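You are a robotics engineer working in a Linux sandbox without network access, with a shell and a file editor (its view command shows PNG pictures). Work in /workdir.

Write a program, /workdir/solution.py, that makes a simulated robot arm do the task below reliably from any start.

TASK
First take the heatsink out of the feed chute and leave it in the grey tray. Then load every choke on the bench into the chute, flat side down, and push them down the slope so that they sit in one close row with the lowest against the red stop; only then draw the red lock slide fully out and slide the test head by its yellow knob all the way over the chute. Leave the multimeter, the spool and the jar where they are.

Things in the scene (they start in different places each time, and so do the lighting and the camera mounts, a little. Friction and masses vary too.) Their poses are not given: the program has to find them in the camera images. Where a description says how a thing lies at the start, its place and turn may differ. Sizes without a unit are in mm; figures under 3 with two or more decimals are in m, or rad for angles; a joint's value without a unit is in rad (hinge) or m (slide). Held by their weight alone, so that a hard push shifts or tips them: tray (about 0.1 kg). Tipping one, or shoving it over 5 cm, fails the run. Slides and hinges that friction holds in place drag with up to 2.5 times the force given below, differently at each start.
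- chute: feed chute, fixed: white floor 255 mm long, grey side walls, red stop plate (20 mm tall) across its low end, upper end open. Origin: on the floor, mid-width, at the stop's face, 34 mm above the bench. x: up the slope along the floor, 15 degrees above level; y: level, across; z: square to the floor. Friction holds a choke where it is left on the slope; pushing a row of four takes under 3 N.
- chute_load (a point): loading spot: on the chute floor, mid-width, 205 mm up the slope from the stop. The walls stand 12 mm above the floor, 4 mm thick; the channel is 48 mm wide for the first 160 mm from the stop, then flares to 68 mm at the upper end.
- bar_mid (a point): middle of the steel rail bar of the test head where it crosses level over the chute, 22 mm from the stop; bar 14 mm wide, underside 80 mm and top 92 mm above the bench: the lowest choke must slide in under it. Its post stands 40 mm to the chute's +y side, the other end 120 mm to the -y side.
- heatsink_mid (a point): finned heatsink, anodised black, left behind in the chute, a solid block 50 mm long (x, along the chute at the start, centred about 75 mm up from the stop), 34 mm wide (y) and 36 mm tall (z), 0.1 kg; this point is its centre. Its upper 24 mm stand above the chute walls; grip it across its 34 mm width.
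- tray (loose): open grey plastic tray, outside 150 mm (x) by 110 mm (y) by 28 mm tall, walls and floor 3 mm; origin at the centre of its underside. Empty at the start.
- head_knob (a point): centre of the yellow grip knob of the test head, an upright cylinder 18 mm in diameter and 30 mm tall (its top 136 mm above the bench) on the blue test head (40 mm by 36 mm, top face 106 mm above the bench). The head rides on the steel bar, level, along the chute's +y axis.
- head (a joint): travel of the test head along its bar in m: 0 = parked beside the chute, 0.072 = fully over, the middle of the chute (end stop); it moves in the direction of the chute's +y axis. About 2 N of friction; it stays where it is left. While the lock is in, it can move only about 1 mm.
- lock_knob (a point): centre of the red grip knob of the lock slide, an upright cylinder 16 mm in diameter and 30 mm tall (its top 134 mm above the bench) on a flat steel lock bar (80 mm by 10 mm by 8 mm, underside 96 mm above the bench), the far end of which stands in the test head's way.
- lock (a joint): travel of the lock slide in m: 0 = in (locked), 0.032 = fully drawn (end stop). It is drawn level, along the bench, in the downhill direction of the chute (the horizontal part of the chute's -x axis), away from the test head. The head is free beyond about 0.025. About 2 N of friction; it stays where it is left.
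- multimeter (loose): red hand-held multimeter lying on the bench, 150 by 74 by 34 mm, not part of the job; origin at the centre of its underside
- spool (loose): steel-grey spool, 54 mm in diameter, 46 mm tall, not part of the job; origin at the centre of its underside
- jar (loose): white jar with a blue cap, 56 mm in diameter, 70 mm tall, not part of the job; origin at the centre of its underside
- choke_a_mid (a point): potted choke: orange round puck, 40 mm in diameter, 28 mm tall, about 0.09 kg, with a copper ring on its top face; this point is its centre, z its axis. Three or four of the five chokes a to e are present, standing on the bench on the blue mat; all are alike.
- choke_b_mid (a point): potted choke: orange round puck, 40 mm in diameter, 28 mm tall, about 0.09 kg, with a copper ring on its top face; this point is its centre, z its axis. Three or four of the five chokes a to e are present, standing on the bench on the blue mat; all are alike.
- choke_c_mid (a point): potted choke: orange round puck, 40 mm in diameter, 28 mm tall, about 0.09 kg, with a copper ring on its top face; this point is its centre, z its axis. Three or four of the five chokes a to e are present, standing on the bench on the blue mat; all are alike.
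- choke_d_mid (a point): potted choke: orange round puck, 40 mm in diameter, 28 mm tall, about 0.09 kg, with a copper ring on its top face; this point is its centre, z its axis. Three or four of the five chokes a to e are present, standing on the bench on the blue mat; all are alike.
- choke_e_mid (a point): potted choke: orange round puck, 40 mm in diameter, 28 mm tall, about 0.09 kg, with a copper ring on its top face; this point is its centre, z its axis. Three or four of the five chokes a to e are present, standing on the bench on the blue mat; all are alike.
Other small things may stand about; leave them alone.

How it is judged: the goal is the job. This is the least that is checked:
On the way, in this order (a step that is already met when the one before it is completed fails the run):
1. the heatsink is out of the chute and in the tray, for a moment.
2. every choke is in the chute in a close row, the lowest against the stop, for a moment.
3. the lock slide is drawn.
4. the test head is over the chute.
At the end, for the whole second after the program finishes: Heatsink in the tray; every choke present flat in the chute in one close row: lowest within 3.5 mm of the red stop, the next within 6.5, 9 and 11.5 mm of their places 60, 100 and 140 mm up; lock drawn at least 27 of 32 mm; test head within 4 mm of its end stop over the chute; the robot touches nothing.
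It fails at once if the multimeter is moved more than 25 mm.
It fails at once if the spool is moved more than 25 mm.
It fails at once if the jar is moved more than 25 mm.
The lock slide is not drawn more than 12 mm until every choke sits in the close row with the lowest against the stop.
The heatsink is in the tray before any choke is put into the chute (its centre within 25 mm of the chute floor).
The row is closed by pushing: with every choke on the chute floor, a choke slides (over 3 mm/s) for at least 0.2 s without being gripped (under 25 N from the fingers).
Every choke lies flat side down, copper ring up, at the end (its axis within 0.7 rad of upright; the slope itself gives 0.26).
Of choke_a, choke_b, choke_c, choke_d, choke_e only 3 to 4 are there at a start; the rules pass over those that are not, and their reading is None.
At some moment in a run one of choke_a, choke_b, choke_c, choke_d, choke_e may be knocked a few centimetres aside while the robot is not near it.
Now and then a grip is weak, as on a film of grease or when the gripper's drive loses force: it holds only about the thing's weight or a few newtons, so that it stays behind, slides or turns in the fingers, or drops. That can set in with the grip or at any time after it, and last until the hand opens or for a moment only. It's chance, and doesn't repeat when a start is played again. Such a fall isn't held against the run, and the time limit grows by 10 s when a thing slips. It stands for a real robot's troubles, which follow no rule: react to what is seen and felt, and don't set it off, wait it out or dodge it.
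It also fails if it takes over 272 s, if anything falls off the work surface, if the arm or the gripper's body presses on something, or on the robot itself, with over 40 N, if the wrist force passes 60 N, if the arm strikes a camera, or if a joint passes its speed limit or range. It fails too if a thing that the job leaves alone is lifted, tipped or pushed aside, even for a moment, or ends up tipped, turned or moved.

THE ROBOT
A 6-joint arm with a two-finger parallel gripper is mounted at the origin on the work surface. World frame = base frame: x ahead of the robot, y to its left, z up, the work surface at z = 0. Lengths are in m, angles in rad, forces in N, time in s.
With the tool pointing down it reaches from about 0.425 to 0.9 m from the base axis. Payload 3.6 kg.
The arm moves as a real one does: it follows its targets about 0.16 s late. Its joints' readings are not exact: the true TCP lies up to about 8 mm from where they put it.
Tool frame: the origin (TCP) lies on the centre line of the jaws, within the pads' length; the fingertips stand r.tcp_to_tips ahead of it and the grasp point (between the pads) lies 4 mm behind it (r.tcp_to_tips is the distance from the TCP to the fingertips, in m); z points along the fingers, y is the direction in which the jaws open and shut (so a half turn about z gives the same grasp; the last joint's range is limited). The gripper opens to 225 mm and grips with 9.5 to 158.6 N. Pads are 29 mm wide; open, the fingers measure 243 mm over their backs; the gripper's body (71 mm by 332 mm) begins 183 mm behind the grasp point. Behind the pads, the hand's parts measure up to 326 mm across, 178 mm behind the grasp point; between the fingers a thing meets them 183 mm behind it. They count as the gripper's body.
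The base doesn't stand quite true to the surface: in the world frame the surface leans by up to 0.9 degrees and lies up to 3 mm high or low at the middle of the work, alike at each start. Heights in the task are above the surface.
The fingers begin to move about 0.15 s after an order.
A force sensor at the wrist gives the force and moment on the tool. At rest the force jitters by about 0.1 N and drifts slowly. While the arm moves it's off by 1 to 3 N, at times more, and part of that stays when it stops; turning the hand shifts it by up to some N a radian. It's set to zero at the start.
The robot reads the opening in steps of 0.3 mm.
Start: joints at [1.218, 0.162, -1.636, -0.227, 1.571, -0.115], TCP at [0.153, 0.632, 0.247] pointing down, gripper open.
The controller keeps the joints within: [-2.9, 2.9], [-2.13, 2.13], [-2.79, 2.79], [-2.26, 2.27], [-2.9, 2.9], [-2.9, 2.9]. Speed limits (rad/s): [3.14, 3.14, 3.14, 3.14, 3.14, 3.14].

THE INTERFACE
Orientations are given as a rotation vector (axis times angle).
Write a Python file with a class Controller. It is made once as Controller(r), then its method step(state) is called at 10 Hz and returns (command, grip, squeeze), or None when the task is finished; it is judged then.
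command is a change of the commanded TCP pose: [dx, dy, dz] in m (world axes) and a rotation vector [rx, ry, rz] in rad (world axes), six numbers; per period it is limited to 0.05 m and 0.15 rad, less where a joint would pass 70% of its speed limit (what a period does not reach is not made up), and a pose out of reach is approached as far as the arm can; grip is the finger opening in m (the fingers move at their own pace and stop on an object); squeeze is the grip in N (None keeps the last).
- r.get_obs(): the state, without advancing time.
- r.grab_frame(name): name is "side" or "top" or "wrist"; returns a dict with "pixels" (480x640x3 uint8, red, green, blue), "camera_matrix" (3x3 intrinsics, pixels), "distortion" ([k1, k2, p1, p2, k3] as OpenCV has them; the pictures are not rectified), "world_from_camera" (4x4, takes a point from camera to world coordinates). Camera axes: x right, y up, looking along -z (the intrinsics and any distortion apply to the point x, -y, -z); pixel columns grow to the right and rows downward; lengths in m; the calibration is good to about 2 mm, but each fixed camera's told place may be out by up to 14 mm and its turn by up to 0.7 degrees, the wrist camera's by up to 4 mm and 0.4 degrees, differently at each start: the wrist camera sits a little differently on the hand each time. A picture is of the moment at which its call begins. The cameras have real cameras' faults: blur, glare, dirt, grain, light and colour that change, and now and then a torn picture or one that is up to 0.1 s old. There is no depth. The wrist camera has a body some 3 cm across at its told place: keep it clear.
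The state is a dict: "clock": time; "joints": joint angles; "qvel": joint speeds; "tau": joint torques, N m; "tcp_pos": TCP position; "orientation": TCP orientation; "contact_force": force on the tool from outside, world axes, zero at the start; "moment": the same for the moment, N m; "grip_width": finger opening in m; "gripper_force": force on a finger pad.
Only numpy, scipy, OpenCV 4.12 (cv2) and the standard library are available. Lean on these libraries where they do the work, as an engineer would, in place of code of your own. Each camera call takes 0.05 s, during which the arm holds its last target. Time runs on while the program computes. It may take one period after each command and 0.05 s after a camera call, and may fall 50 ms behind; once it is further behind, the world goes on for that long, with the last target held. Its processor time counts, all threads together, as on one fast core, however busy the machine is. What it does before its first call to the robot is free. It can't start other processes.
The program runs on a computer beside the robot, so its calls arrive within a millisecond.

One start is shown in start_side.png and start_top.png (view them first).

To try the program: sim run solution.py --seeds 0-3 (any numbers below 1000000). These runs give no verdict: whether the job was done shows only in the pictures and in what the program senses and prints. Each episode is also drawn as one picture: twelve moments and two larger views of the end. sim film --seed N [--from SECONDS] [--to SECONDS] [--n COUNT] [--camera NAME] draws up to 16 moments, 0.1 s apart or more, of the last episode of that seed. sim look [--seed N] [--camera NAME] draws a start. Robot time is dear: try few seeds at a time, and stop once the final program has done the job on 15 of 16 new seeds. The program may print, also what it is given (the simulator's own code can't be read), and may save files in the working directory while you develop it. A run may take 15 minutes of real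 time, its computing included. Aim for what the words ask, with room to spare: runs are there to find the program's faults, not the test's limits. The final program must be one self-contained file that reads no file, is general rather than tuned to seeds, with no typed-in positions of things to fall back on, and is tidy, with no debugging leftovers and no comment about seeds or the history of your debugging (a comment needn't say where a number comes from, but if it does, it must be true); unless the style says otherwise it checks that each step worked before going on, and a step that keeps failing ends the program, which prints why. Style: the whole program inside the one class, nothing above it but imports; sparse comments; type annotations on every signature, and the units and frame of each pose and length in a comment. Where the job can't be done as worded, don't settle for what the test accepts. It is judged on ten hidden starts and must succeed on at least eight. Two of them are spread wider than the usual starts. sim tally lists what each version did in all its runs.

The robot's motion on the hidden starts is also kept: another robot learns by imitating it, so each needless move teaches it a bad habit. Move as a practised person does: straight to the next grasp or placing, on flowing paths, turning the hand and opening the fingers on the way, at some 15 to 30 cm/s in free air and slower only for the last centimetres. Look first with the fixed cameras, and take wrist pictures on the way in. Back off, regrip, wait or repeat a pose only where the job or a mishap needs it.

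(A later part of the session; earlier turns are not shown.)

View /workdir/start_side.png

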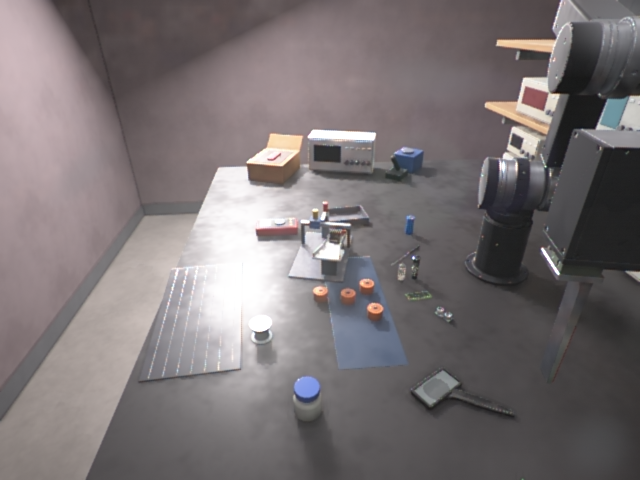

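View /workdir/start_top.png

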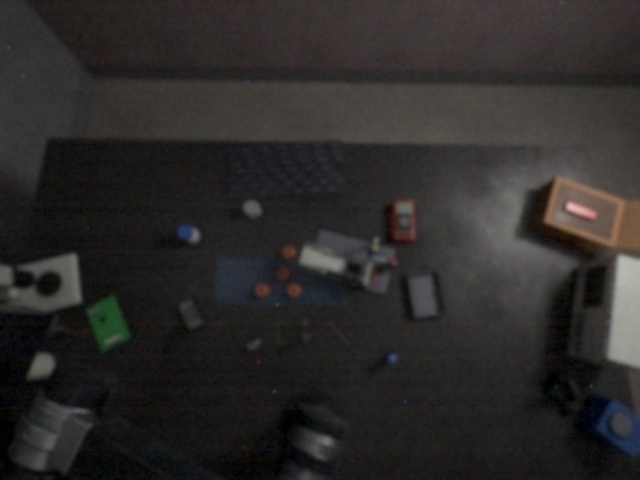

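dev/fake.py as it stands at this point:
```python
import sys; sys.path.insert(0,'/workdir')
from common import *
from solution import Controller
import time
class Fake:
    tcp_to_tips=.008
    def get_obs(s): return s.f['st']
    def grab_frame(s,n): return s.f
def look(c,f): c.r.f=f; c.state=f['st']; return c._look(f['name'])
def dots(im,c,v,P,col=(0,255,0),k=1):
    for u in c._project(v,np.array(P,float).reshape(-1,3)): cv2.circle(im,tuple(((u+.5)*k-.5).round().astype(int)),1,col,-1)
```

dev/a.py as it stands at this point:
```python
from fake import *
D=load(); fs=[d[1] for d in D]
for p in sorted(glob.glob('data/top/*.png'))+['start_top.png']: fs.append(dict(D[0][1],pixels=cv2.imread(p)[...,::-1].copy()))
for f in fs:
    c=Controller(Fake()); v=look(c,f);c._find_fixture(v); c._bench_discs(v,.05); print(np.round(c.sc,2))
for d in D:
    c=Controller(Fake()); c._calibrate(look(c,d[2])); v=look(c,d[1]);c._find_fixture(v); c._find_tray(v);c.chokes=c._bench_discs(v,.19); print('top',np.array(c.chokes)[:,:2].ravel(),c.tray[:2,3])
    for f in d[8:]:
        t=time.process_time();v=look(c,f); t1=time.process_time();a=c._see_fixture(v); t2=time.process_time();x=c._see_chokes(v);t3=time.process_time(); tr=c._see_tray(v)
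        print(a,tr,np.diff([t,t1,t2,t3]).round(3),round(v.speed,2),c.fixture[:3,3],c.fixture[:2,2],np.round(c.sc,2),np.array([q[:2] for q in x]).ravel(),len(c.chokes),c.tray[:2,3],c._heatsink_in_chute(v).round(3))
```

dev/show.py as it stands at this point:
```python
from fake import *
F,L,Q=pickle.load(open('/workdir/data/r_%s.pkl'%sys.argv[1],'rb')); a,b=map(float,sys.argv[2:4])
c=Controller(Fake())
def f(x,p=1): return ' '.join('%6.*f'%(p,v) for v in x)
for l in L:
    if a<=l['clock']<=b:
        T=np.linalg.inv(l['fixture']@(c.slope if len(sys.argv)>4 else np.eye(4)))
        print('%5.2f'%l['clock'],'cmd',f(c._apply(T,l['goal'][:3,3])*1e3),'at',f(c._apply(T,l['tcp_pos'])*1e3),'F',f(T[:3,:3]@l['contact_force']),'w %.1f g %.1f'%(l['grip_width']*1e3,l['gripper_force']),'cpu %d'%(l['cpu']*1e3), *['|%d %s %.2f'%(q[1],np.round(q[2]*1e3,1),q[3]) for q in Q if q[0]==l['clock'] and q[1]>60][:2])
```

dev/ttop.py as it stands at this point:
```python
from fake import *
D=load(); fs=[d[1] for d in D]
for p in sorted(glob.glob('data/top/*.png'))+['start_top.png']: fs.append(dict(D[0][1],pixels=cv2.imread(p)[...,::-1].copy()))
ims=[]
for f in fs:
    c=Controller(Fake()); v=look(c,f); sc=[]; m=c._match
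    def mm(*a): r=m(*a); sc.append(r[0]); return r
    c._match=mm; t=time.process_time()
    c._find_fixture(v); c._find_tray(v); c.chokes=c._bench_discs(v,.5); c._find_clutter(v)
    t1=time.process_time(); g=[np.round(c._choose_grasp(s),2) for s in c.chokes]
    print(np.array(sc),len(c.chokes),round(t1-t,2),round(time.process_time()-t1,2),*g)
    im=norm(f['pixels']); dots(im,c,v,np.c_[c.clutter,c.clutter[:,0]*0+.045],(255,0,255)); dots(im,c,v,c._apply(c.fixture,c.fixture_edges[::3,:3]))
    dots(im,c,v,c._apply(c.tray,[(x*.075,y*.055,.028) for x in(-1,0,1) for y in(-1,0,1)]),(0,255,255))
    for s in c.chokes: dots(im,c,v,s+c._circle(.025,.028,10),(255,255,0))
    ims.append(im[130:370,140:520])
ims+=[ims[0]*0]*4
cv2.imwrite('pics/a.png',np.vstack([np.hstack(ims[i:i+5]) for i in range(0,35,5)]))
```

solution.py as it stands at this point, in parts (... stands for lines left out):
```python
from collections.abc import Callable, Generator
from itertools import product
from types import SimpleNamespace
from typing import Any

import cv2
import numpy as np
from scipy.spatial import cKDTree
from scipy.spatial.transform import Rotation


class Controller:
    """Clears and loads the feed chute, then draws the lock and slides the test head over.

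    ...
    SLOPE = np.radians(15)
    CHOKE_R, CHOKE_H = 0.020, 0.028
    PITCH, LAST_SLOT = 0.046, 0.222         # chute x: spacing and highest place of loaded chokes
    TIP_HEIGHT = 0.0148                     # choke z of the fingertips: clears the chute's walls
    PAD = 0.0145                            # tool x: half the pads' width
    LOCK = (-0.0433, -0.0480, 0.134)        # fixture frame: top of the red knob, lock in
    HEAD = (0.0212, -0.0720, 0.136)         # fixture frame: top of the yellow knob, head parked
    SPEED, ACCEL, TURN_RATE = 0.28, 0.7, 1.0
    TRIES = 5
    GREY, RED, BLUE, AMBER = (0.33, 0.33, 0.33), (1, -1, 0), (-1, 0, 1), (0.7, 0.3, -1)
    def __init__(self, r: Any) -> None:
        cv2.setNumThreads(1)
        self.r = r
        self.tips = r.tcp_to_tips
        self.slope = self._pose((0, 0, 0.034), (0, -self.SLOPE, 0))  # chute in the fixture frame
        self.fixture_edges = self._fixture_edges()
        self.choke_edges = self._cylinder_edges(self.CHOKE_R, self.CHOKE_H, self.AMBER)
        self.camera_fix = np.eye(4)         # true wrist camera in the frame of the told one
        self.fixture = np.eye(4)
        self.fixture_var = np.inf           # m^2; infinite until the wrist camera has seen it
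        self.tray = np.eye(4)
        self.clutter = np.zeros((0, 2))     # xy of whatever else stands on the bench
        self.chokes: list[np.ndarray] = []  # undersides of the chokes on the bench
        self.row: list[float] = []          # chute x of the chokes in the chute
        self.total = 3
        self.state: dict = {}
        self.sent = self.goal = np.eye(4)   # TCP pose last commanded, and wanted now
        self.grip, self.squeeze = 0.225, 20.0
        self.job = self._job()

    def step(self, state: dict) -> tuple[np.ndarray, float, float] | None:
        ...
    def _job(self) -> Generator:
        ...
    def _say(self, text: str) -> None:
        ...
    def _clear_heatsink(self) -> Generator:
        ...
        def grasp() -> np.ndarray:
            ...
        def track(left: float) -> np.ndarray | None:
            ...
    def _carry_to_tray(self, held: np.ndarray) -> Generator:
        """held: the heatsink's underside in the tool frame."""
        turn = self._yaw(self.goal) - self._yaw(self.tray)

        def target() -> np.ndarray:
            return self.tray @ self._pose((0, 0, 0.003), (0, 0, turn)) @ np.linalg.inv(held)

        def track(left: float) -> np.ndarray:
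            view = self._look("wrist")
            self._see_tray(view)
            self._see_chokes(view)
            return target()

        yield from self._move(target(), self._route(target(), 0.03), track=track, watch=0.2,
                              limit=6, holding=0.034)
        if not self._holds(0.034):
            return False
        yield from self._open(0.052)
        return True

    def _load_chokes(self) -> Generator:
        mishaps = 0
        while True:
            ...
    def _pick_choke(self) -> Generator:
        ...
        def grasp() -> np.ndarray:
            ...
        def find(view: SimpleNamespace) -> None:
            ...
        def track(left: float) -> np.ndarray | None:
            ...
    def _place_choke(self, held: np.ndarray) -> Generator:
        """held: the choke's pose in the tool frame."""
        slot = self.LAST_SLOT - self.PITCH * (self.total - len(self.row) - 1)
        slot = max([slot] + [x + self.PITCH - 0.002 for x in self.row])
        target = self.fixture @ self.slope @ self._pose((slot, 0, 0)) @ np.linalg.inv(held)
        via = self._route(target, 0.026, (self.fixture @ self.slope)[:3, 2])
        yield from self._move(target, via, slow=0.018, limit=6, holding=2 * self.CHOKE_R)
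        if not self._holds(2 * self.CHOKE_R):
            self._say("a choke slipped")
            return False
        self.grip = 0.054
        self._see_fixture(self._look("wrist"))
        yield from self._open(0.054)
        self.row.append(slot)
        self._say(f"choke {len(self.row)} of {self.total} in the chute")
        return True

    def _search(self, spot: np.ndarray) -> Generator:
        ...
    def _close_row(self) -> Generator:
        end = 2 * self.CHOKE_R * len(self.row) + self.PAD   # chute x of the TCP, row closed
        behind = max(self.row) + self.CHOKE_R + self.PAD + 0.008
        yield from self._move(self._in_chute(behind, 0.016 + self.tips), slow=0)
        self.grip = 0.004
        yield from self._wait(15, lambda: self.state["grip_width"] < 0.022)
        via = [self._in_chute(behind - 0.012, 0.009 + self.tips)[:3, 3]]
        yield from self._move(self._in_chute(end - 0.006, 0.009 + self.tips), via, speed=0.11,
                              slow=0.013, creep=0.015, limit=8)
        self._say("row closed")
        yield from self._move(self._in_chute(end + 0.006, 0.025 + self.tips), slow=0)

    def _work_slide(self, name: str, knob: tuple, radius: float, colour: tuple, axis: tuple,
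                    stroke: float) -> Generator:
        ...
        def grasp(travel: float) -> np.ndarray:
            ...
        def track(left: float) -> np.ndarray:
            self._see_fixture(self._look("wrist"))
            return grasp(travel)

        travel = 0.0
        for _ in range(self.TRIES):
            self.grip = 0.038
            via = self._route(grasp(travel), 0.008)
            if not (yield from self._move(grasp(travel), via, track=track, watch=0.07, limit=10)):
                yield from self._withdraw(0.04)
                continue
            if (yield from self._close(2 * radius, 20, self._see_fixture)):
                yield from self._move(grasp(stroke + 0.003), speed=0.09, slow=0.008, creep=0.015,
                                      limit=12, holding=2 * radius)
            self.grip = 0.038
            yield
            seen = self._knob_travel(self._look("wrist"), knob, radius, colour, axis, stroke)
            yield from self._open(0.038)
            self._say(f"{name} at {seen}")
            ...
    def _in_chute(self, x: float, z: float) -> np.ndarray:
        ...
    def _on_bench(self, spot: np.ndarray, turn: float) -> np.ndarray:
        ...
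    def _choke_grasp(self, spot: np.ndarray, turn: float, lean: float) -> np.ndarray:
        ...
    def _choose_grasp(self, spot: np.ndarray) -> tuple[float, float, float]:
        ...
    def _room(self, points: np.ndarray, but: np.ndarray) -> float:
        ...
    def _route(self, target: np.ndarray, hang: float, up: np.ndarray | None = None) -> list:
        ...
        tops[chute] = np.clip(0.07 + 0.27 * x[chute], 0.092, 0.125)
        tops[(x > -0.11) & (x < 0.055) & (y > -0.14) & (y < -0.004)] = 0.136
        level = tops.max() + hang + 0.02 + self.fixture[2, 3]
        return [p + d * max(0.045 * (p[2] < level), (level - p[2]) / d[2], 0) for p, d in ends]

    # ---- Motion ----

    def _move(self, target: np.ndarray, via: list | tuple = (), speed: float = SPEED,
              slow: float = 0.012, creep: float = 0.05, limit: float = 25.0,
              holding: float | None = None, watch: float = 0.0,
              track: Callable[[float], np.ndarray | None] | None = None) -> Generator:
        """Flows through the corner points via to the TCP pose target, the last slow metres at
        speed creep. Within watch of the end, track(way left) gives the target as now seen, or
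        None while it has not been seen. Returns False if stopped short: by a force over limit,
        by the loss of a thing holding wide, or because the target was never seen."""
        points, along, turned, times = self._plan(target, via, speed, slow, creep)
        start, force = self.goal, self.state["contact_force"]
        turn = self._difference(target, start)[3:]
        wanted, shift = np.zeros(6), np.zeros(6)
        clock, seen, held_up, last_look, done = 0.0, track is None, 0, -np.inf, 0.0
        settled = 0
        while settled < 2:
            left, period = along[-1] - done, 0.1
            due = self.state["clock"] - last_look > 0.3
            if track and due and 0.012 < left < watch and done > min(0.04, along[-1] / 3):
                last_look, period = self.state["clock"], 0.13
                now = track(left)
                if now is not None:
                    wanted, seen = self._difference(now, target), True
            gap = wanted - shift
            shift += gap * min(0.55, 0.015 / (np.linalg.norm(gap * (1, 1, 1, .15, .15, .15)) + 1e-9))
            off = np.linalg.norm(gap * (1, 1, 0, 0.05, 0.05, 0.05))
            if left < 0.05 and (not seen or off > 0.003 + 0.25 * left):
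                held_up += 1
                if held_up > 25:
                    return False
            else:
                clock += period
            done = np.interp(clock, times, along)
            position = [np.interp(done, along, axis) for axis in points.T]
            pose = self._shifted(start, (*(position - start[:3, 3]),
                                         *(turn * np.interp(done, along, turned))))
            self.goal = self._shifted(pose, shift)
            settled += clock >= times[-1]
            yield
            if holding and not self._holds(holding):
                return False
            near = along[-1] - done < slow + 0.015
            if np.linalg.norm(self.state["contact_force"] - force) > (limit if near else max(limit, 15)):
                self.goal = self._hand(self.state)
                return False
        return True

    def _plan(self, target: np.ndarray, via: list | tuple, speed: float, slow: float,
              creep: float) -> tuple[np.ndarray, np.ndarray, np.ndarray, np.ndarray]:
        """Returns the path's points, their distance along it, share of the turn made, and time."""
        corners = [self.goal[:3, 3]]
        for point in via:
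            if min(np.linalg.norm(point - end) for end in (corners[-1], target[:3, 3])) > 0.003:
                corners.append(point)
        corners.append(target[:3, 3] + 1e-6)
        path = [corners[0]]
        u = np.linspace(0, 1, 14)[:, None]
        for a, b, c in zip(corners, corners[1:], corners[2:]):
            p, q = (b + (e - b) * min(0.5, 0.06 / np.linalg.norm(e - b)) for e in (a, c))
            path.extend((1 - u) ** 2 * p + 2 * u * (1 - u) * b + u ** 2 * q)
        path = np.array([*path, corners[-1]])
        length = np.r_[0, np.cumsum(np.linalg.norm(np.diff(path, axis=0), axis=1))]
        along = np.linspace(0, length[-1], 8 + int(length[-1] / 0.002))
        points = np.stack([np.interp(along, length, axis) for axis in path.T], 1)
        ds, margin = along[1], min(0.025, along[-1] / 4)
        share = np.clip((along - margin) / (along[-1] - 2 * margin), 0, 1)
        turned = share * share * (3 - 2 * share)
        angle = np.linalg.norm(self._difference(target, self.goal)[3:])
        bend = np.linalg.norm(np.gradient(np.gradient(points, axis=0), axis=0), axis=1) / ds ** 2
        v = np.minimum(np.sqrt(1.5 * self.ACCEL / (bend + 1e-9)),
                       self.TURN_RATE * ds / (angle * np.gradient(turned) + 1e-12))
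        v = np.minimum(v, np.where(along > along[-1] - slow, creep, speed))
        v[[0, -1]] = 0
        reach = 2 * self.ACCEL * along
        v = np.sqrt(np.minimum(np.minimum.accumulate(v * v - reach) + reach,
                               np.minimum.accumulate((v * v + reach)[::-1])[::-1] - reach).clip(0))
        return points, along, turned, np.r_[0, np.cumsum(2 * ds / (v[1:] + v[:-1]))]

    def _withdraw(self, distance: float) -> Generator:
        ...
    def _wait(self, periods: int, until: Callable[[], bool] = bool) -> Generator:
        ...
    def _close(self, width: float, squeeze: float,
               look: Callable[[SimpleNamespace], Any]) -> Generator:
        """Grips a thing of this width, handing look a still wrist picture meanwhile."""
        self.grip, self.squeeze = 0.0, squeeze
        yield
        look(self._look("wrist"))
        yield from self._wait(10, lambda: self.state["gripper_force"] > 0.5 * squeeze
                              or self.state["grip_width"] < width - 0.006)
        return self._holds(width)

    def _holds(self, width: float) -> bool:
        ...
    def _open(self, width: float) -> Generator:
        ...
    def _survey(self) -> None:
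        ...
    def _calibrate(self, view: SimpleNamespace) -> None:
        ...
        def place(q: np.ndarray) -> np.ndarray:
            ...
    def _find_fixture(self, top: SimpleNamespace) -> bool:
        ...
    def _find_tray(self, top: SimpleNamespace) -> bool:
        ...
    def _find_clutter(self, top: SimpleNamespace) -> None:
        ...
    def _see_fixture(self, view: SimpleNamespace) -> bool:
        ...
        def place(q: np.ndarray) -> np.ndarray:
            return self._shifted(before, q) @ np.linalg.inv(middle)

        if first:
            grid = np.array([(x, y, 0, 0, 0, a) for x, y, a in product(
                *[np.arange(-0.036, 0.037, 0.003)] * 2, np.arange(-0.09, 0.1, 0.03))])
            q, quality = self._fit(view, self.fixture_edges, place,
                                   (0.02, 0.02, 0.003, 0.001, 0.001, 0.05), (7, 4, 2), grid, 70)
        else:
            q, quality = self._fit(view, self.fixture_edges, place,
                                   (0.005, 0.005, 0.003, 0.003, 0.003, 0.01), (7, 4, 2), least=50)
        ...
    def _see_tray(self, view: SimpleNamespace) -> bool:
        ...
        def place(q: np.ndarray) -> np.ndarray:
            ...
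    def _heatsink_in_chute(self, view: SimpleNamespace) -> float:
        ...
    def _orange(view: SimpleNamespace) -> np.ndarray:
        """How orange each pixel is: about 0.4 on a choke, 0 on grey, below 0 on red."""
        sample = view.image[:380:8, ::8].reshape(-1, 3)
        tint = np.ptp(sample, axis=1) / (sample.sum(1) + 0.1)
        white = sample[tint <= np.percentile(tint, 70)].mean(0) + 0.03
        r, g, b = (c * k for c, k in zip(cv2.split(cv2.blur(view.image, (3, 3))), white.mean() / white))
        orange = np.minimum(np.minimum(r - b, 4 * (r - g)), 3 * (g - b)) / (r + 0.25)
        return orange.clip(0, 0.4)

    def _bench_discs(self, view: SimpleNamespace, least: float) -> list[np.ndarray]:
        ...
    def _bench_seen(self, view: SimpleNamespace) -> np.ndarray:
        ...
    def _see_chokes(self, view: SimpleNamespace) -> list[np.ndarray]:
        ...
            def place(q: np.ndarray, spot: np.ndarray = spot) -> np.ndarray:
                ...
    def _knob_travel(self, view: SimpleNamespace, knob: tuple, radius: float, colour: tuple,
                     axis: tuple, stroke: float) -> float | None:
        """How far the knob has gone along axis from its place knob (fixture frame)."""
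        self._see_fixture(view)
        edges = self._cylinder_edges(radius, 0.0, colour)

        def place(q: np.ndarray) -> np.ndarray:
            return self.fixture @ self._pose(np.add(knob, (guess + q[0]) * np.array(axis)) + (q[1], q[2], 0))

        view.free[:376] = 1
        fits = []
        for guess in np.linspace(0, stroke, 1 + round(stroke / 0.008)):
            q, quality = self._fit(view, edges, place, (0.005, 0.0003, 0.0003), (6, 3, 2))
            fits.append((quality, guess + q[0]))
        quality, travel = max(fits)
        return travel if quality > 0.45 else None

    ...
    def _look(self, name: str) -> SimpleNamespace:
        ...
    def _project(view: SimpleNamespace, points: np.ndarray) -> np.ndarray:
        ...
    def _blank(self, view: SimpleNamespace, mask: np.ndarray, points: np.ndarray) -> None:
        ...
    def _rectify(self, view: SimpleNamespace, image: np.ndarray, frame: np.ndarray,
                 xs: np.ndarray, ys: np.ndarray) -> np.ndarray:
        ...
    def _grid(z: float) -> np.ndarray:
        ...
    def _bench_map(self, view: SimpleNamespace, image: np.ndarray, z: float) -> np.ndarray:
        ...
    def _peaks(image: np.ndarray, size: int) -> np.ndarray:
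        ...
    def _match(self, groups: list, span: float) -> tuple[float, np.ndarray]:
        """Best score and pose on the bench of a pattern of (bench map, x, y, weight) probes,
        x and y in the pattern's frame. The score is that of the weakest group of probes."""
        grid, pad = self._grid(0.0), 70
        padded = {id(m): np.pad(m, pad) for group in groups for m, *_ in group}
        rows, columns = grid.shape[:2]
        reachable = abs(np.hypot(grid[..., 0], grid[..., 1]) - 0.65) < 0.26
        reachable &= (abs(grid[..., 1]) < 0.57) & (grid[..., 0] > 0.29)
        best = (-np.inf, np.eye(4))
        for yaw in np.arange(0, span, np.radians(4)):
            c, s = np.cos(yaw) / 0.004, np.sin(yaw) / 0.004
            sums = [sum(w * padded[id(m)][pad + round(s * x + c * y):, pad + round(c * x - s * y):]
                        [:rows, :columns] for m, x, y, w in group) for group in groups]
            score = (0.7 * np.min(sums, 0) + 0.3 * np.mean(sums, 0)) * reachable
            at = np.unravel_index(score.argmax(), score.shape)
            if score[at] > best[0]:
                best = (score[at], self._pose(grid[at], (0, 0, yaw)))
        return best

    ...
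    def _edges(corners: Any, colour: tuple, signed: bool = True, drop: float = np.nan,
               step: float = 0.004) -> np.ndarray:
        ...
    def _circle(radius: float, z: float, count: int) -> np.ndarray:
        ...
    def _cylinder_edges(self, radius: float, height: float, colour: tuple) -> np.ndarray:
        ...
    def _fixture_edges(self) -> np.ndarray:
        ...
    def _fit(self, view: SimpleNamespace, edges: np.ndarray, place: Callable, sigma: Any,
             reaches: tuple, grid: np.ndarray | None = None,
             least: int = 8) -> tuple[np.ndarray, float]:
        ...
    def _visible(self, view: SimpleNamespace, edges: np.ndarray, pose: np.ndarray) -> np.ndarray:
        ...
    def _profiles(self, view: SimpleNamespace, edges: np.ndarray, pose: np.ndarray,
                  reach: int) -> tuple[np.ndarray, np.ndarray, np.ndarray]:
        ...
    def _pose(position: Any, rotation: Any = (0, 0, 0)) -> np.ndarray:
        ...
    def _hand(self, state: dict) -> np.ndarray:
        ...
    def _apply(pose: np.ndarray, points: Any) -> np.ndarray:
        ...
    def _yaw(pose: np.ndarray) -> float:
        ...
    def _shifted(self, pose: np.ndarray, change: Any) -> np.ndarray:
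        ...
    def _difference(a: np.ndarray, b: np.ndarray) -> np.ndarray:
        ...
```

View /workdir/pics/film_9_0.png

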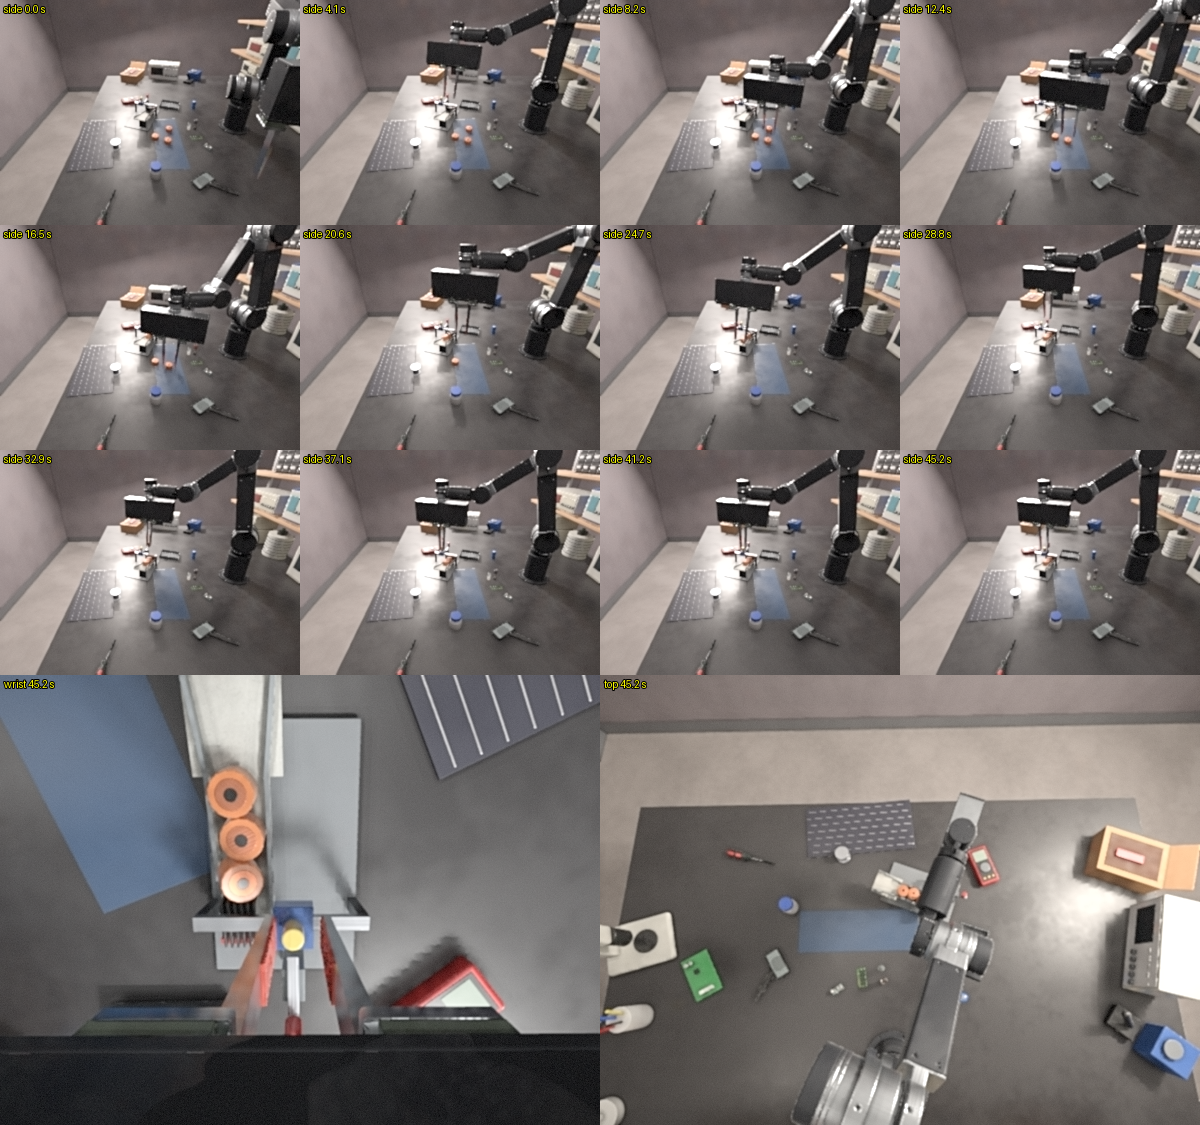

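```bash
cd /workdir; cat > dev/replay.py <<'E'
from fake import *
def setup(f):
    c=Controller(Fake()); c.fixture=f['fixture']; c.camera_fix=f['fix']; c.tray=f['tray']; c.row=f['row']; c.chokes=f['chokes']; c.fixture_var=1e-6
    return c,look(c,f)
def loadr(t): return pickle.load(open('/workdir/data/r_%s.pkl'%t,'rb'))
def sheet(F,name='pics/a.png',n=4,k=.75,crop=None):
    ims=[]
    for f in F:
        im=norm(f['pixels']); 
        if f['name']=='wrist':
            c,v=setup(f); dots(im,c,v,c._apply(c.fixture,c.fixture_edges[::3,:3]))
            for s in c.chokes: dots(im,c,v,s[:3]+c._circle(.02,.028,10),(255,255,0))
        im=im[:390] if crop is None else im[crop[0]:crop[1],crop[2]:crop[3]]
        im=cv2.resize(im,None,fx=k,fy=k,interpolation=cv2.INTER_AREA if k<1 else 2); cv2.putText(im,'%.1f'%f['st']['clock'],(5,20),0,.7,(0,255,255),2); ims.append(im)
    ims+=[ims[0]*0]*(-len(ims)%n)
    cv2.imwrite('/workdir/'+name,np.vstack([np.hstack(ims[i:i+n]) for i in range(0,len(ims),n)]))
if __name__=='__main__':
    F,L,Q=loadr(sys.argv[1]); a,b=map(float,sys.argv[2:4]); sheet([f for f in F if a<=f['st']['clock']<=b][:20])
E
python3 dev/replay.py 223094678 7 19; cat > dev/a.py <<'E'
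from replay import *
F,L,Q=loadr('223094678')
for f in F[3:]:
    c,v=setup(f); t=f['st']['clock']
    if t<20: x=c._see_chokes(v); print(round(t,1),round(v.speed,2),len(c.chokes),np.array(x).ravel())
    if t>26: print(round(t,1),c._knob_travel(v,c.LOCK,.008,c.RED,(-1,0,0),.032),c._knob_travel(v,c.HEAD,.009,c.AMBER,(0,1,0),.072),c.fixture[:3,3],c.fixture[:2,2])
E
python3 dev/a.py
```

View /workdir/pics/a.png

```text
2.6 0.36 3 [ 0.4555  0.1569  0.      0.5236  0.1193 -0.    ]
3.0 0.36 3 [ 0.4555  0.1579  0.      0.5255  0.1184 -0.    ]
3.3 0.3 3 [ 0.4569  0.1567  0.      0.5252  0.1192 -0.      0.4341  0.0427 -0.    ]
3.7 0.35 3 [ 0.4573  0.1557  0.      0.4349  0.0419 -0.      0.5262  0.1181  0.    ]
4.0 0.27 3 [ 0.4565  0.1573 -0.0049  0.5261  0.119  -0.0049  0.4338  0.0422 -0.0049]
4.4 0.45 3 [ 0.4574  0.1586 -0.0059  0.4345  0.0434 -0.0059  0.527   0.1202 -0.0059]
5.1 0.01 3 [ 0.4574  0.1586 -0.0058  0.4344  0.043  -0.0058  0.5271  0.1201 -0.0059]
6.9 0.54 3 [ 0.4556  0.1596 -0.0058  0.4336  0.0437 -0.0058  0.5252  0.1212 -0.0059]
7.2 0.48 3 [ 0.4553  0.1577 -0.0058  0.4335  0.0407 -0.0058  0.5259  0.1179 -0.0059]
7.6 0.68 3 [ 0.4561  0.1556 -0.0058  0.4341  0.0394 -0.0058  0.5257  0.117  -0.0059]
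8.3 0.02 2 [ 0.4566  0.155  -0.0058  0.4341  0.0392 -0.0058]
10.3 0.33 2 [ 0.4572  0.158  -0.0058  0.5271  0.1196 -0.0059]
11.5 0.5 2 [ 0.4553  0.1584 -0.0058  0.5246  0.1206 -0.0059]
11.9 0.41 2 [ 0.4548  0.1553 -0.0058  0.5251  0.1167 -0.0059]
12.2 0.6 2 [ 0.4553  0.1541 -0.0058  0.5249  0.1163 -0.0059]
13.0 0.04 2 [ 0.456   0.154  -0.0058]
15.0 0.01 2 [ 0.4483  0.1547 -0.0058  0.5239  0.1168 -0.0059]
15.5 0.48 2 [ 0.4484  0.1545 -0.0058  0.5243  0.1168 -0.0059]
15.8 0.79 2 [ 0.4493  0.1538 -0.0058]
16.5 0.04 1 [ 0.4499  0.1539 -0.0058]
18.7 0.35 1 [ 0.526   0.1191 -0.0059]
28.6 -0.0022540667168424984 -0.00011827170462378087 [ 0.5353 -0.174  -0.0061] [ 0.0013 -0.0004]
29.5 0.0007314632310298609 0.000259269158012089 [ 0.5348 -0.1742 -0.0034] [0.0064 0.0032]
30.3 0.021938481327298937 0.00033284974579068027 [ 0.5349 -0.1742 -0.0029] [0.0071 0.0026]
31.0 0.021026054099486578 -0.00020759128866500067 [ 0.5349 -0.1742 -0.0031] [0.0061 0.0027]
31.3 0.021107471659951783 0.0007642125872004708 [ 0.5349 -0.1741 -0.0031] [0.0062 0.0027]
31.9 0.021394274200798473 0.000529105744251888 [ 0.5349 -0.1741 -0.0028] [0.008  0.0036]
32.9 0.0296099745410541 0.0006017966882015886 [ 0.535  -0.1741 -0.0026] [0.0086 0.003 ]
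33.9 0.03178133821272183 0.0007581139398180796 [ 0.535  -0.1741 -0.0026] [0.0081 0.0032]
34.7 None 0.0005388470632350642 [ 0.5343 -0.1743 -0.0033] [0.011 0.004]
35.3 None 0.004209341737063071 [ 0.5343 -0.1744 -0.0033] [0.0107 0.0044]
35.9 None 0.00411271692973694 [ 0.5343 -0.1743 -0.0033] [0.0102 0.004 ]
36.3 0.02803870405219024 0.004478876216058545 [ 0.5343 -0.1743 -0.0033] [0.0103 0.004 ]
36.8 0.013260880836642484 0.004365730791564789 [ 0.5342 -0.1744 -0.0033] [0.0115 0.0041]
37.4 0.012685866920200475 0.008938576916938409 [ 0.5342 -0.1744 -0.0033] [0.0114 0.0046]
38.0 None 0.009024677500808835 [ 0.5342 -0.1744 -0.0033] [0.0113 0.0043]
38.4 0.02788108166855091 0.009145353269289514 [ 0.5342 -0.1744 -0.0033] [0.0113 0.0043]
38.9 0.013485801972356172 0.009103101869720331 [ 0.5342 -0.1744 -0.0032] [0.0124 0.0041]
39.5 0.013099429108222852 0.013663392765235894 [ 0.5342 -0.1744 -0.0033] [0.0118 0.0046]
40.1 0.013686030808548537 0.013712659070662266 [ 0.5342 -0.1744 -0.0032] [0.012  0.0044]
40.5 0.027906561958847095 0.013736146081540359 [ 0.5342 -0.1744 -0.0032] [0.012  0.0044]
41.0 0.013012247585380794 0.013678397324427886 [ 0.5342 -0.1744 -0.0031] [0.0125 0.0042]
41.6 0.013090490455593838 0.01842539754261339 [ 0.5342 -0.1744 -0.0033] [0.0123 0.0045]
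42.2 0.013655614393705788 0.01852452105041321 [ 0.5342 -0.1744 -0.0032] [0.0123 0.0044]
42.6 0.027826208530365874 0.018660487226251347 [ 0.5342 -0.1744 -0.0032] [0.0124 0.0044]
43.1 0.012942161542864955 0.01855636161470194 [ 0.5342 -0.1743 -0.0032] [0.0128 0.0039]
43.7 0.013102278526475379 0.023239002569685363 [ 0.5342 -0.1744 -0.0033] [0.013  0.0041]
```

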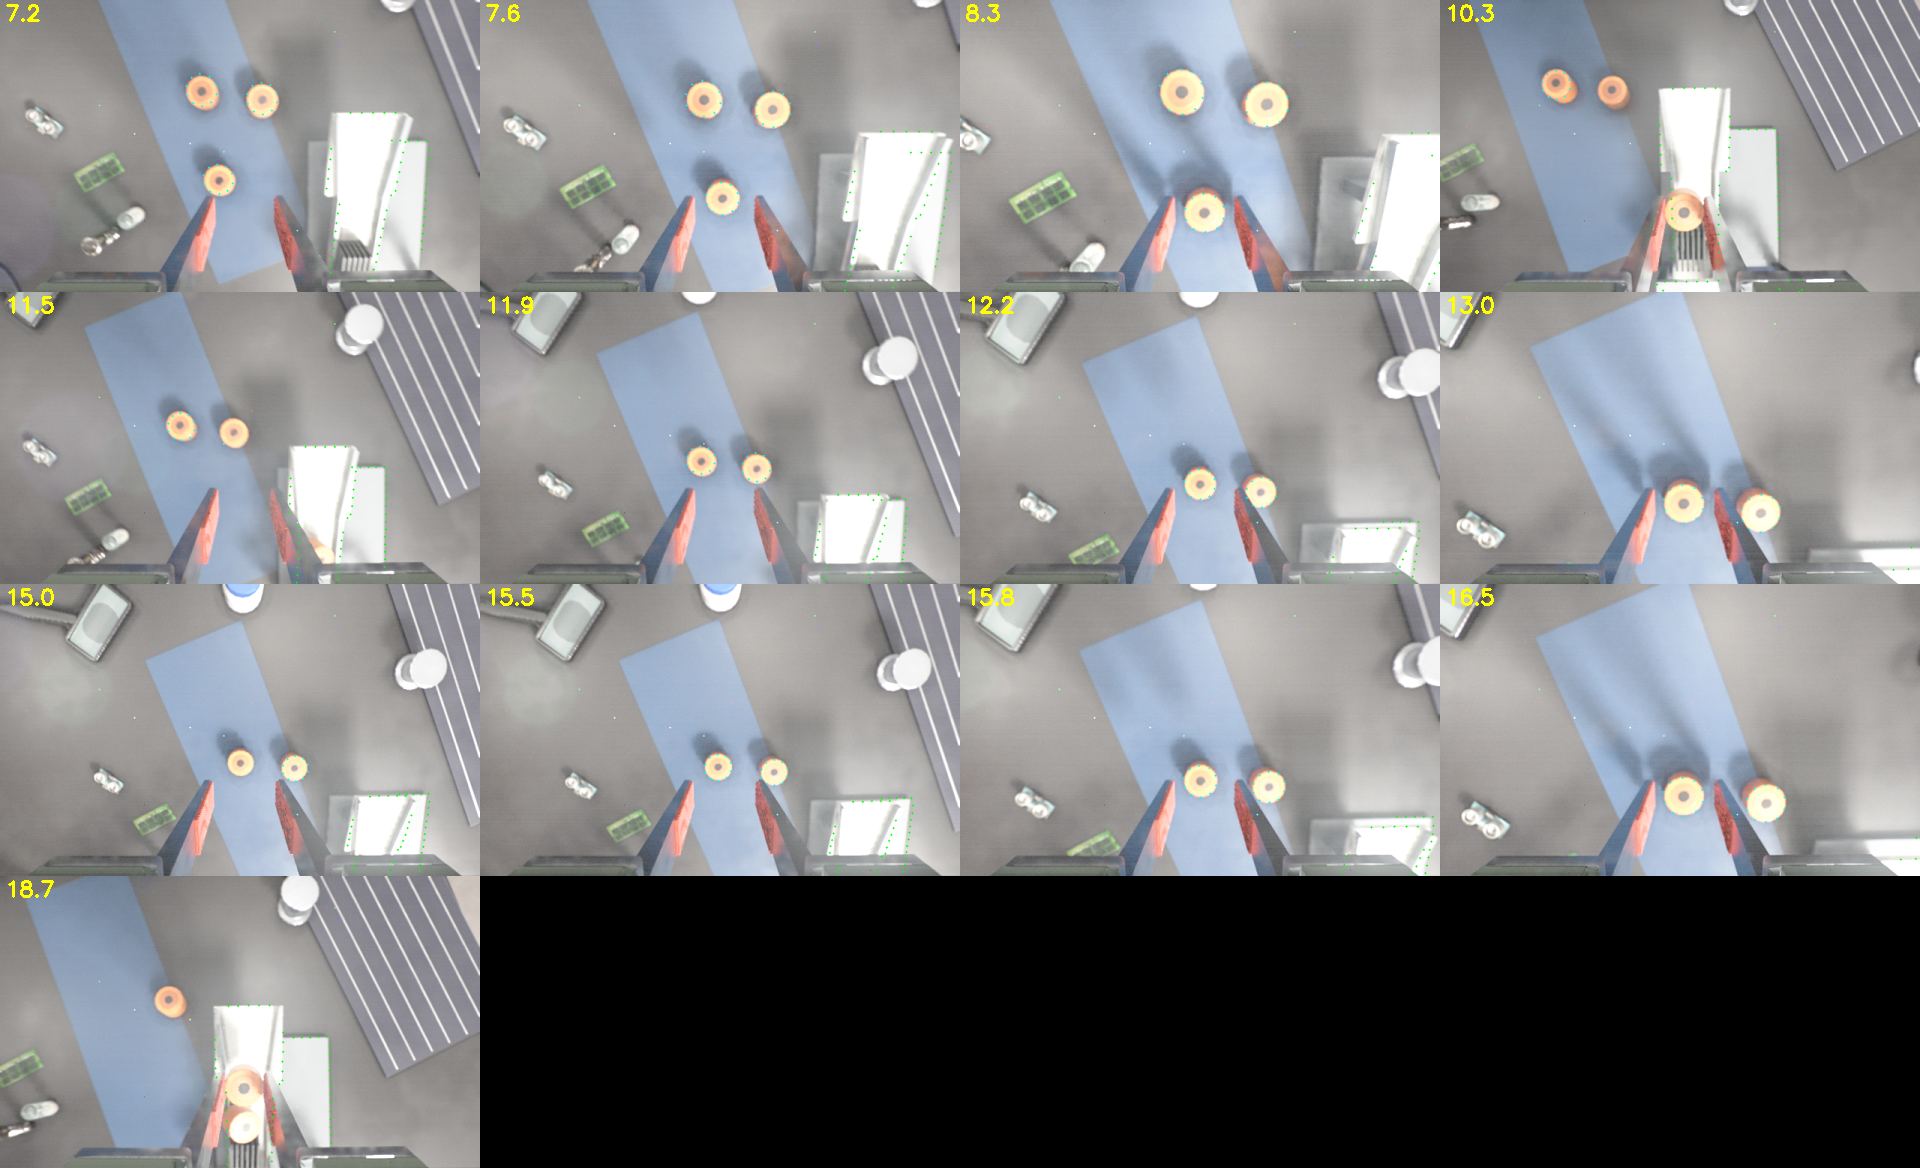

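```bash
cd /workdir; python3 - <<'E'
s=open('solution.py').read()
def rep(a,b,n=1):
    global s
    assert s.count(a)>=1,a
    s=s.replace(a,b)
a=s.index("    def _move("); b=s.index("        corners = [self.goal[:3, 3]]")
s=s[:a]+'''    def _move(self, target: np.ndarray, via: list | tuple = (), speed: float = SPEED,
              ease: float = 0.008, slow: float = 0.01, creep: float = 0.05, settle: int = 1,
              limit: float = 20.0, axis: np.ndarray | None = None, holding: float | None = None,
              track: Callable[[float], np.ndarray | None] | None = None,
              watch: float = 0.0) -> Generator:
        """Flows through the corner points via to the TCP pose target: gently for the first ease
        metres, at speed creep for the last slow metres, then allows settle periods to arrive.
        Within watch of the end, track(way left) gives the target as now seen, or None if unseen.
        Returns False if stopped short: by a force over limit (along axis, if given), by the loss
        of a thing that is holding wide, or because the target was never seen."""
        points, along, turned, times = self._plan(target, via, speed, ease, slow, creep)
        start = self.goal
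        turn = self._difference(target, start)[3:]
        wanted, shift = np.zeros(6), np.zeros(6)
        clock, done, seen, held_up, last_look = 0.0, 0.0, track is None, 0, -np.inf
        while settle > 0:
            left, period = along[-1] - done, 0.1
            due = self.state["clock"] - last_look > 0.3
            if track and due and 0.01 < left < watch and done > min(0.04, along[-1] / 3):
                last_look, period = self.state["clock"], 0.13
                now = track(left)
                if now is not None:
                    wanted, seen = self._difference(now, target), True
            gap = wanted - shift
            size = np.linalg.norm(gap * (1, 1, 1, 0.15, 0.15, 0.15))
            shift += gap * min(0.55, 0.015 / (size + 1e-9))
            if left < 0.05 and (not seen or size > 0.004 + 0.25 * left):
                held_up += 1
                if held_up > 25:
                    return False
            else:
                clock += period
            done = np.interp(clock, times, along)
            position = [np.interp(done, along, values) for values in points.T]
            pose = self._shifted(start, (*(position - start[:3, 3]),
                                         *(turn * np.interp(done, along, turned))))
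            self.goal = self._shifted(pose, shift)
            settle -= clock >= times[-1]
            yield
            if holding and not self._holds(holding):
                return False
            force = self.state["contact_force"] - self.no_force
            arriving = np.linalg.norm(target[:3, 3] + shift[:3] - self.state["tcp_pos"]) < slow + 0.008
            felt = np.linalg.norm(force) if axis is None else -force @ axis
            if felt > (limit if arriving else max(limit, 20)) or np.linalg.norm(force) > 42:
                self.goal = self._hand(self.state)
                return False
        return True

    def _plan(self, target: np.ndarray, via: list | tuple, speed: float, ease: float, slow: float,
              creep: float) -> tuple[np.ndarray, np.ndarray, np.ndarray, np.ndarray]:
        """Returns the path's points, their distance along it, share of the turn made, and time."""
'''+s[b:]
rep("        v[[0, -1]] = 0\n","        v = np.where(along < ease, np.minimum(v, 0.03 + 5 * along), v)\n        v[[0, -1]] = 0\n")
rep("along = np.linspace(0, length[-1], 8 + int(length[-1] / 0.002))","along = np.linspace(0, length[-1], 8 + int(length[-1] / 0.001))")
rep("        bend = np.linalg.norm(np.gradient(np.gradient(points, axis=0), axis=0), axis=1) / ds ** 2\n",
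"        heading = gaussian_filter1d(np.gradient(points, axis=0), 4, axis=0)\n        bend = np.linalg.norm(np.gradient(heading, axis=0), axis=1) / ds ** 2\n")
rep("from scipy.spatial import","from scipy.ndimage import gaussian_filter1d\nfrom scipy.spatial import")
rep("        self.job =","        self.no_force = np.zeros(3)         # the force reading when nothing touches the hand\n        self.job =")
rep('''        self.grip, self.squeeze = 0.0, squeeze
        yield
        look(self._look("wrist"))
''','''        self.grip, self.squeeze = 0.0, squeeze
        yield from self._wait(2)
        self.no_force = self.state["contact_force"].clip(-3, 3)
        look(self._look("wrist"))
''')
rep("    TRIES = 5\n","    LEAN = (-0.004, 0.012, 0.0)             # the bench's lean as the wrist camera measures it\n    TRIES = 5\n")
rep("best = (score[at], self._pose(grid[at], (0, 0, yaw)))","best = (score[at], self._pose(grid[at], self.LEAN) @ self._pose((0, 0, 0), (0, 0, yaw)))")
rep("(0.005, 0.005, 0.003, 0.003, 0.003, 0.01)","(0.005, 0.005, 0.004, 0.002, 0.002, 0.01)")
rep("(0.02, 0.02, 0.003, 0.001,","(0.02, 0.02, 0.005, 0.001,")
rep("np.minimum(np.minimum(r - b, 4 * (r - g)), 3 * (g - b)) / (r + 0.25)","np.minimum(r - b, 3 * (g - b)) / (r + 0.25)")
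rep("about 0.4 on a choke, 0 on grey, below 0 on red","up to 0.4 on a choke, 0 on grey or red")
rep("""        yield from self._move(target(), self._route(target(), 0.03), track=track, watch=0.2,
                              limit=6, holding=0.034)
        if not self._holds(0.034):
            return False
""","""        yield from self._move(target(), self._route(target(), 0.03), ease=0.016, settle=2, limit=6,
                              holding=0.034, track=track, watch=0.2)
        if not self._holds(0.034):
            return False
""")
rep("via, slow=0.018, limit=6,","via, slow=0.018, creep=0.045, settle=3, limit=6,")
rep("self._close(2 * radius, 20,","self._close(2 * radius, 12,")
rep("""speed=0.09, slow=0.008, creep=0.015,
                                      limit=12, holding=2 * radius)
            self.grip = 0.038
            yield
            seen = self._knob_travel(self._look("wrist"), knob, radius, colour, axis, stroke)
            yield from self._open(0.038)
""","""speed=0.08, slow=0.006, creep=0.012,
                                      settle=3, limit=10, axis=self.fixture[:3, :3] @ axis,
                                      holding=2 * radius)
            yield from self._open(0.038)
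            seen = self._knob_travel(self._look("wrist"), knob, radius, colour, axis, stroke)
""")
rep("edges = self._cylinder_edges(radius, 0.0, colour)","edges = self._edges(self._circle(radius, 0.0, 32), colour)")
rep("        view.free[:376] = 1\n","")
rep("""end - 0.006, 0.009 + self.tips), via, speed=0.11,
                              slow=0.013, creep=0.015, limit=8)
        self._say("row closed")
        yield from self._move(self._in_chute(end + 0.006, 0.025 + self.tips), slow=0)""","""end - 0.005, 0.009 + self.tips), via, speed=0.08,
                              ease=0, slow=0.008, creep=0.009, settle=3, limit=8)
        self._say("row closed")
        yield from self._move(self.goal @ self._pose((0.006, 0, -0.004)), ease=0, slow=0)""")
open('solution.py','w').write(s)
E
python3 dev/a.py | awk '$1<34'
cat > dev/touch.txt <<'E'

B2=Controller
class Controller(B2):
    def _load_chokes(s):
        s.grip=.002
        pts=[(s.slope,.12,0),(s.slope,.21,0)]+[(np.eye(4),x,y) for x,y in((.0,.11),(.15,.1),(.3,.04),(.42,.12),(.25,.22))]
        for fr,x,y in pts:
            P=lambda z: s.fixture@fr@s._pose((x,y,z+.008),(np.pi,0,0))
            if fr is not s.slope and any(np.linalg.norm(P(0)[:2,3]-c[:2])<.045 for c in s.chokes): continue
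            yield from s._move(P(.008),s._route(P(.008),.01),settle=4)
            if fr is s.slope: s._see_fixture(s._look('wrist'))
            s.no_force=s.state['contact_force']
            yield from s._move(P(-.006),slow=.02,creep=.005,ease=0,limit=2.5)
            print('touch',(x,y),s.state['tcp_pos'].round(4),'tips at',(s._apply(np.linalg.inv(s.fixture@fr),s.state['tcp_pos'])[2]-.008).round(4),s.fixture[:3,2].round(4),s.fixture[2,3].round(4))
        raise RuntimeError('end')
E
cat solution.py dev/wrap.txt dev/touch.txt > dev/touch.py; sim run dev/touch.py --seeds 2-4
```

```text
2.6 0.36 3 [ 0.4555  0.1569  0.      0.5236  0.1193 -0.    ]
3.0 0.36 3 [ 0.4555  0.1579  0.      0.5255  0.1184 -0.    ]
3.3 0.3 3 [ 0.4569  0.1567  0.      0.5252  0.1192 -0.      0.4341  0.0427 -0.    ]
3.7 0.35 3 [ 0.4573  0.1557  0.      0.4349  0.0419 -0.      0.5262  0.1181  0.    ]
4.0 0.27 3 [ 0.4565  0.1573 -0.0049  0.5261  0.119  -0.0049  0.4338  0.0422 -0.0049]
4.4 0.45 3 [ 0.4574  0.1586 -0.0059  0.4345  0.0434 -0.0059  0.527   0.1202 -0.0059]
5.1 0.01 3 [ 0.4344  0.043  -0.0058  0.4574  0.1586 -0.0058  0.5271  0.1201 -0.0059]
6.9 0.54 3 [ 0.4556  0.1596 -0.0058  0.4336  0.0437 -0.0058  0.5252  0.1212 -0.0059]
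7.2 0.48 3 [ 0.4553  0.1577 -0.0058  0.4335  0.0407 -0.0058  0.5259  0.1179 -0.0059]
7.6 0.68 3 [ 0.4561  0.1556 -0.0058  0.4341  0.0394 -0.0058  0.5257  0.117  -0.0059]
8.3 0.02 3 [ 0.4566  0.155  -0.0058  0.4341  0.0392 -0.0058  0.5258  0.1162 -0.0059]
10.3 0.33 2 [ 0.4572  0.158  -0.0058  0.5271  0.1196 -0.0059]
11.5 0.5 2 [ 0.4553  0.1584 -0.0058  0.5246  0.1206 -0.0059]
11.9 0.41 2 [ 0.4548  0.1552 -0.0058  0.5251  0.1167 -0.0059]
12.2 0.6 2 [ 0.4553  0.1541 -0.0058  0.5248  0.1163 -0.0059]
13.0 0.04 2 [ 0.456   0.154  -0.0058  0.5251  0.116  -0.0059]
15.0 0.01 2 [ 0.4483  0.1547 -0.0058  0.5239  0.1168 -0.0059]
15.5 0.48 2 [ 0.4484  0.1545 -0.0058  0.5244  0.1168 -0.0059]
15.8 0.79 2 [ 0.4493  0.1538 -0.0058  0.5248  0.116  -0.0059]
16.5 0.04 2 [ 0.4499  0.1539 -0.0058  0.5251  0.1161 -0.0059]
18.7 0.35 1 [ 0.526   0.1191 -0.0059]
28.6 0.0020447233464834505 -0.00040861366365074975 [ 0.5353 -0.174  -0.0061] [ 0.0012 -0.0003]
29.5 0.0014535284155780279 -0.00045858468895042687 [ 0.5349 -0.1741 -0.0037] [0.0041 0.002 ]
30.3 0.02191387316645434 -0.00018490517644043428 [ 0.5349 -0.1742 -0.003 ] [0.0061 0.0028]
31.0 0.02220210503395701 -0.0003048991133544586 [ 0.5349 -0.1742 -0.0031] [0.0061 0.0027]
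31.3 0.02177360057457848 -0.00041279161065484643 [ 0.5349 -0.1741 -0.0031] [0.0061 0.0027]
31.9 0.022360837755424915 -4.603128902034084e-05 [ 0.5349 -0.1741 -0.0028] [0.0073 0.0035]
32.9 0.029706026745276913 3.8658418618943216e-05 [ 0.535  -0.1741 -0.0026] [0.0081 0.0032]
33.9 0.03179825169659816 0.0004398059528995747 [ 0.535  -0.1741 -0.0027] [0.0081 0.0032]
seed 2: stopped at 10.45 s: the force at the wrist passed 60 N (10.45 s, 0.14 s of it while the program computed)
  peaks (forces smoothed over 0.04 s; joint_speed as a share of its limit): {'wrist_N': 60.81, 'joint_speed': 0.28}
  printed:
      0.0 s  found the chute, the tray and 4 chokes
      8.0 s  heatsink in the tray
seed 3: stopped at 12.59 s: the force at the wrist passed 60 N (12.59 s, 0.13 s of it while the program computed)
  peaks (forces smoothed over 0.04 s; joint_speed as a share of its limit): {'wrist_N': 60.5, 'joint_speed': 0.33}
  printed:
      0.0 s  found the chute, the tray and 3 chokes
      5.6 s  the heatsink slipped
     10.4 s  heatsink in the tray
seed 4: stopped at 9.92 s: the force at the wrist passed 60 N (9.92 s, 0.15 s of it while the program computed)
  peaks (forces smoothed over 0.04 s; joint_speed as a share of its limit): {'wrist_N': 60.27, 'joint_speed': 0.32}
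  printed:
      0.0 s  found the chute, the tray and 3 chokes
      7.7 s  heatsink in the tray
seed 2 drawn, picture: /workdir/pics/film_12_2.png
seed 3 drawn, picture: /workdir/pics/film_12_3.png
seed 4 drawn, picture: /workdir/pics/film_12_4.png
3 run
```

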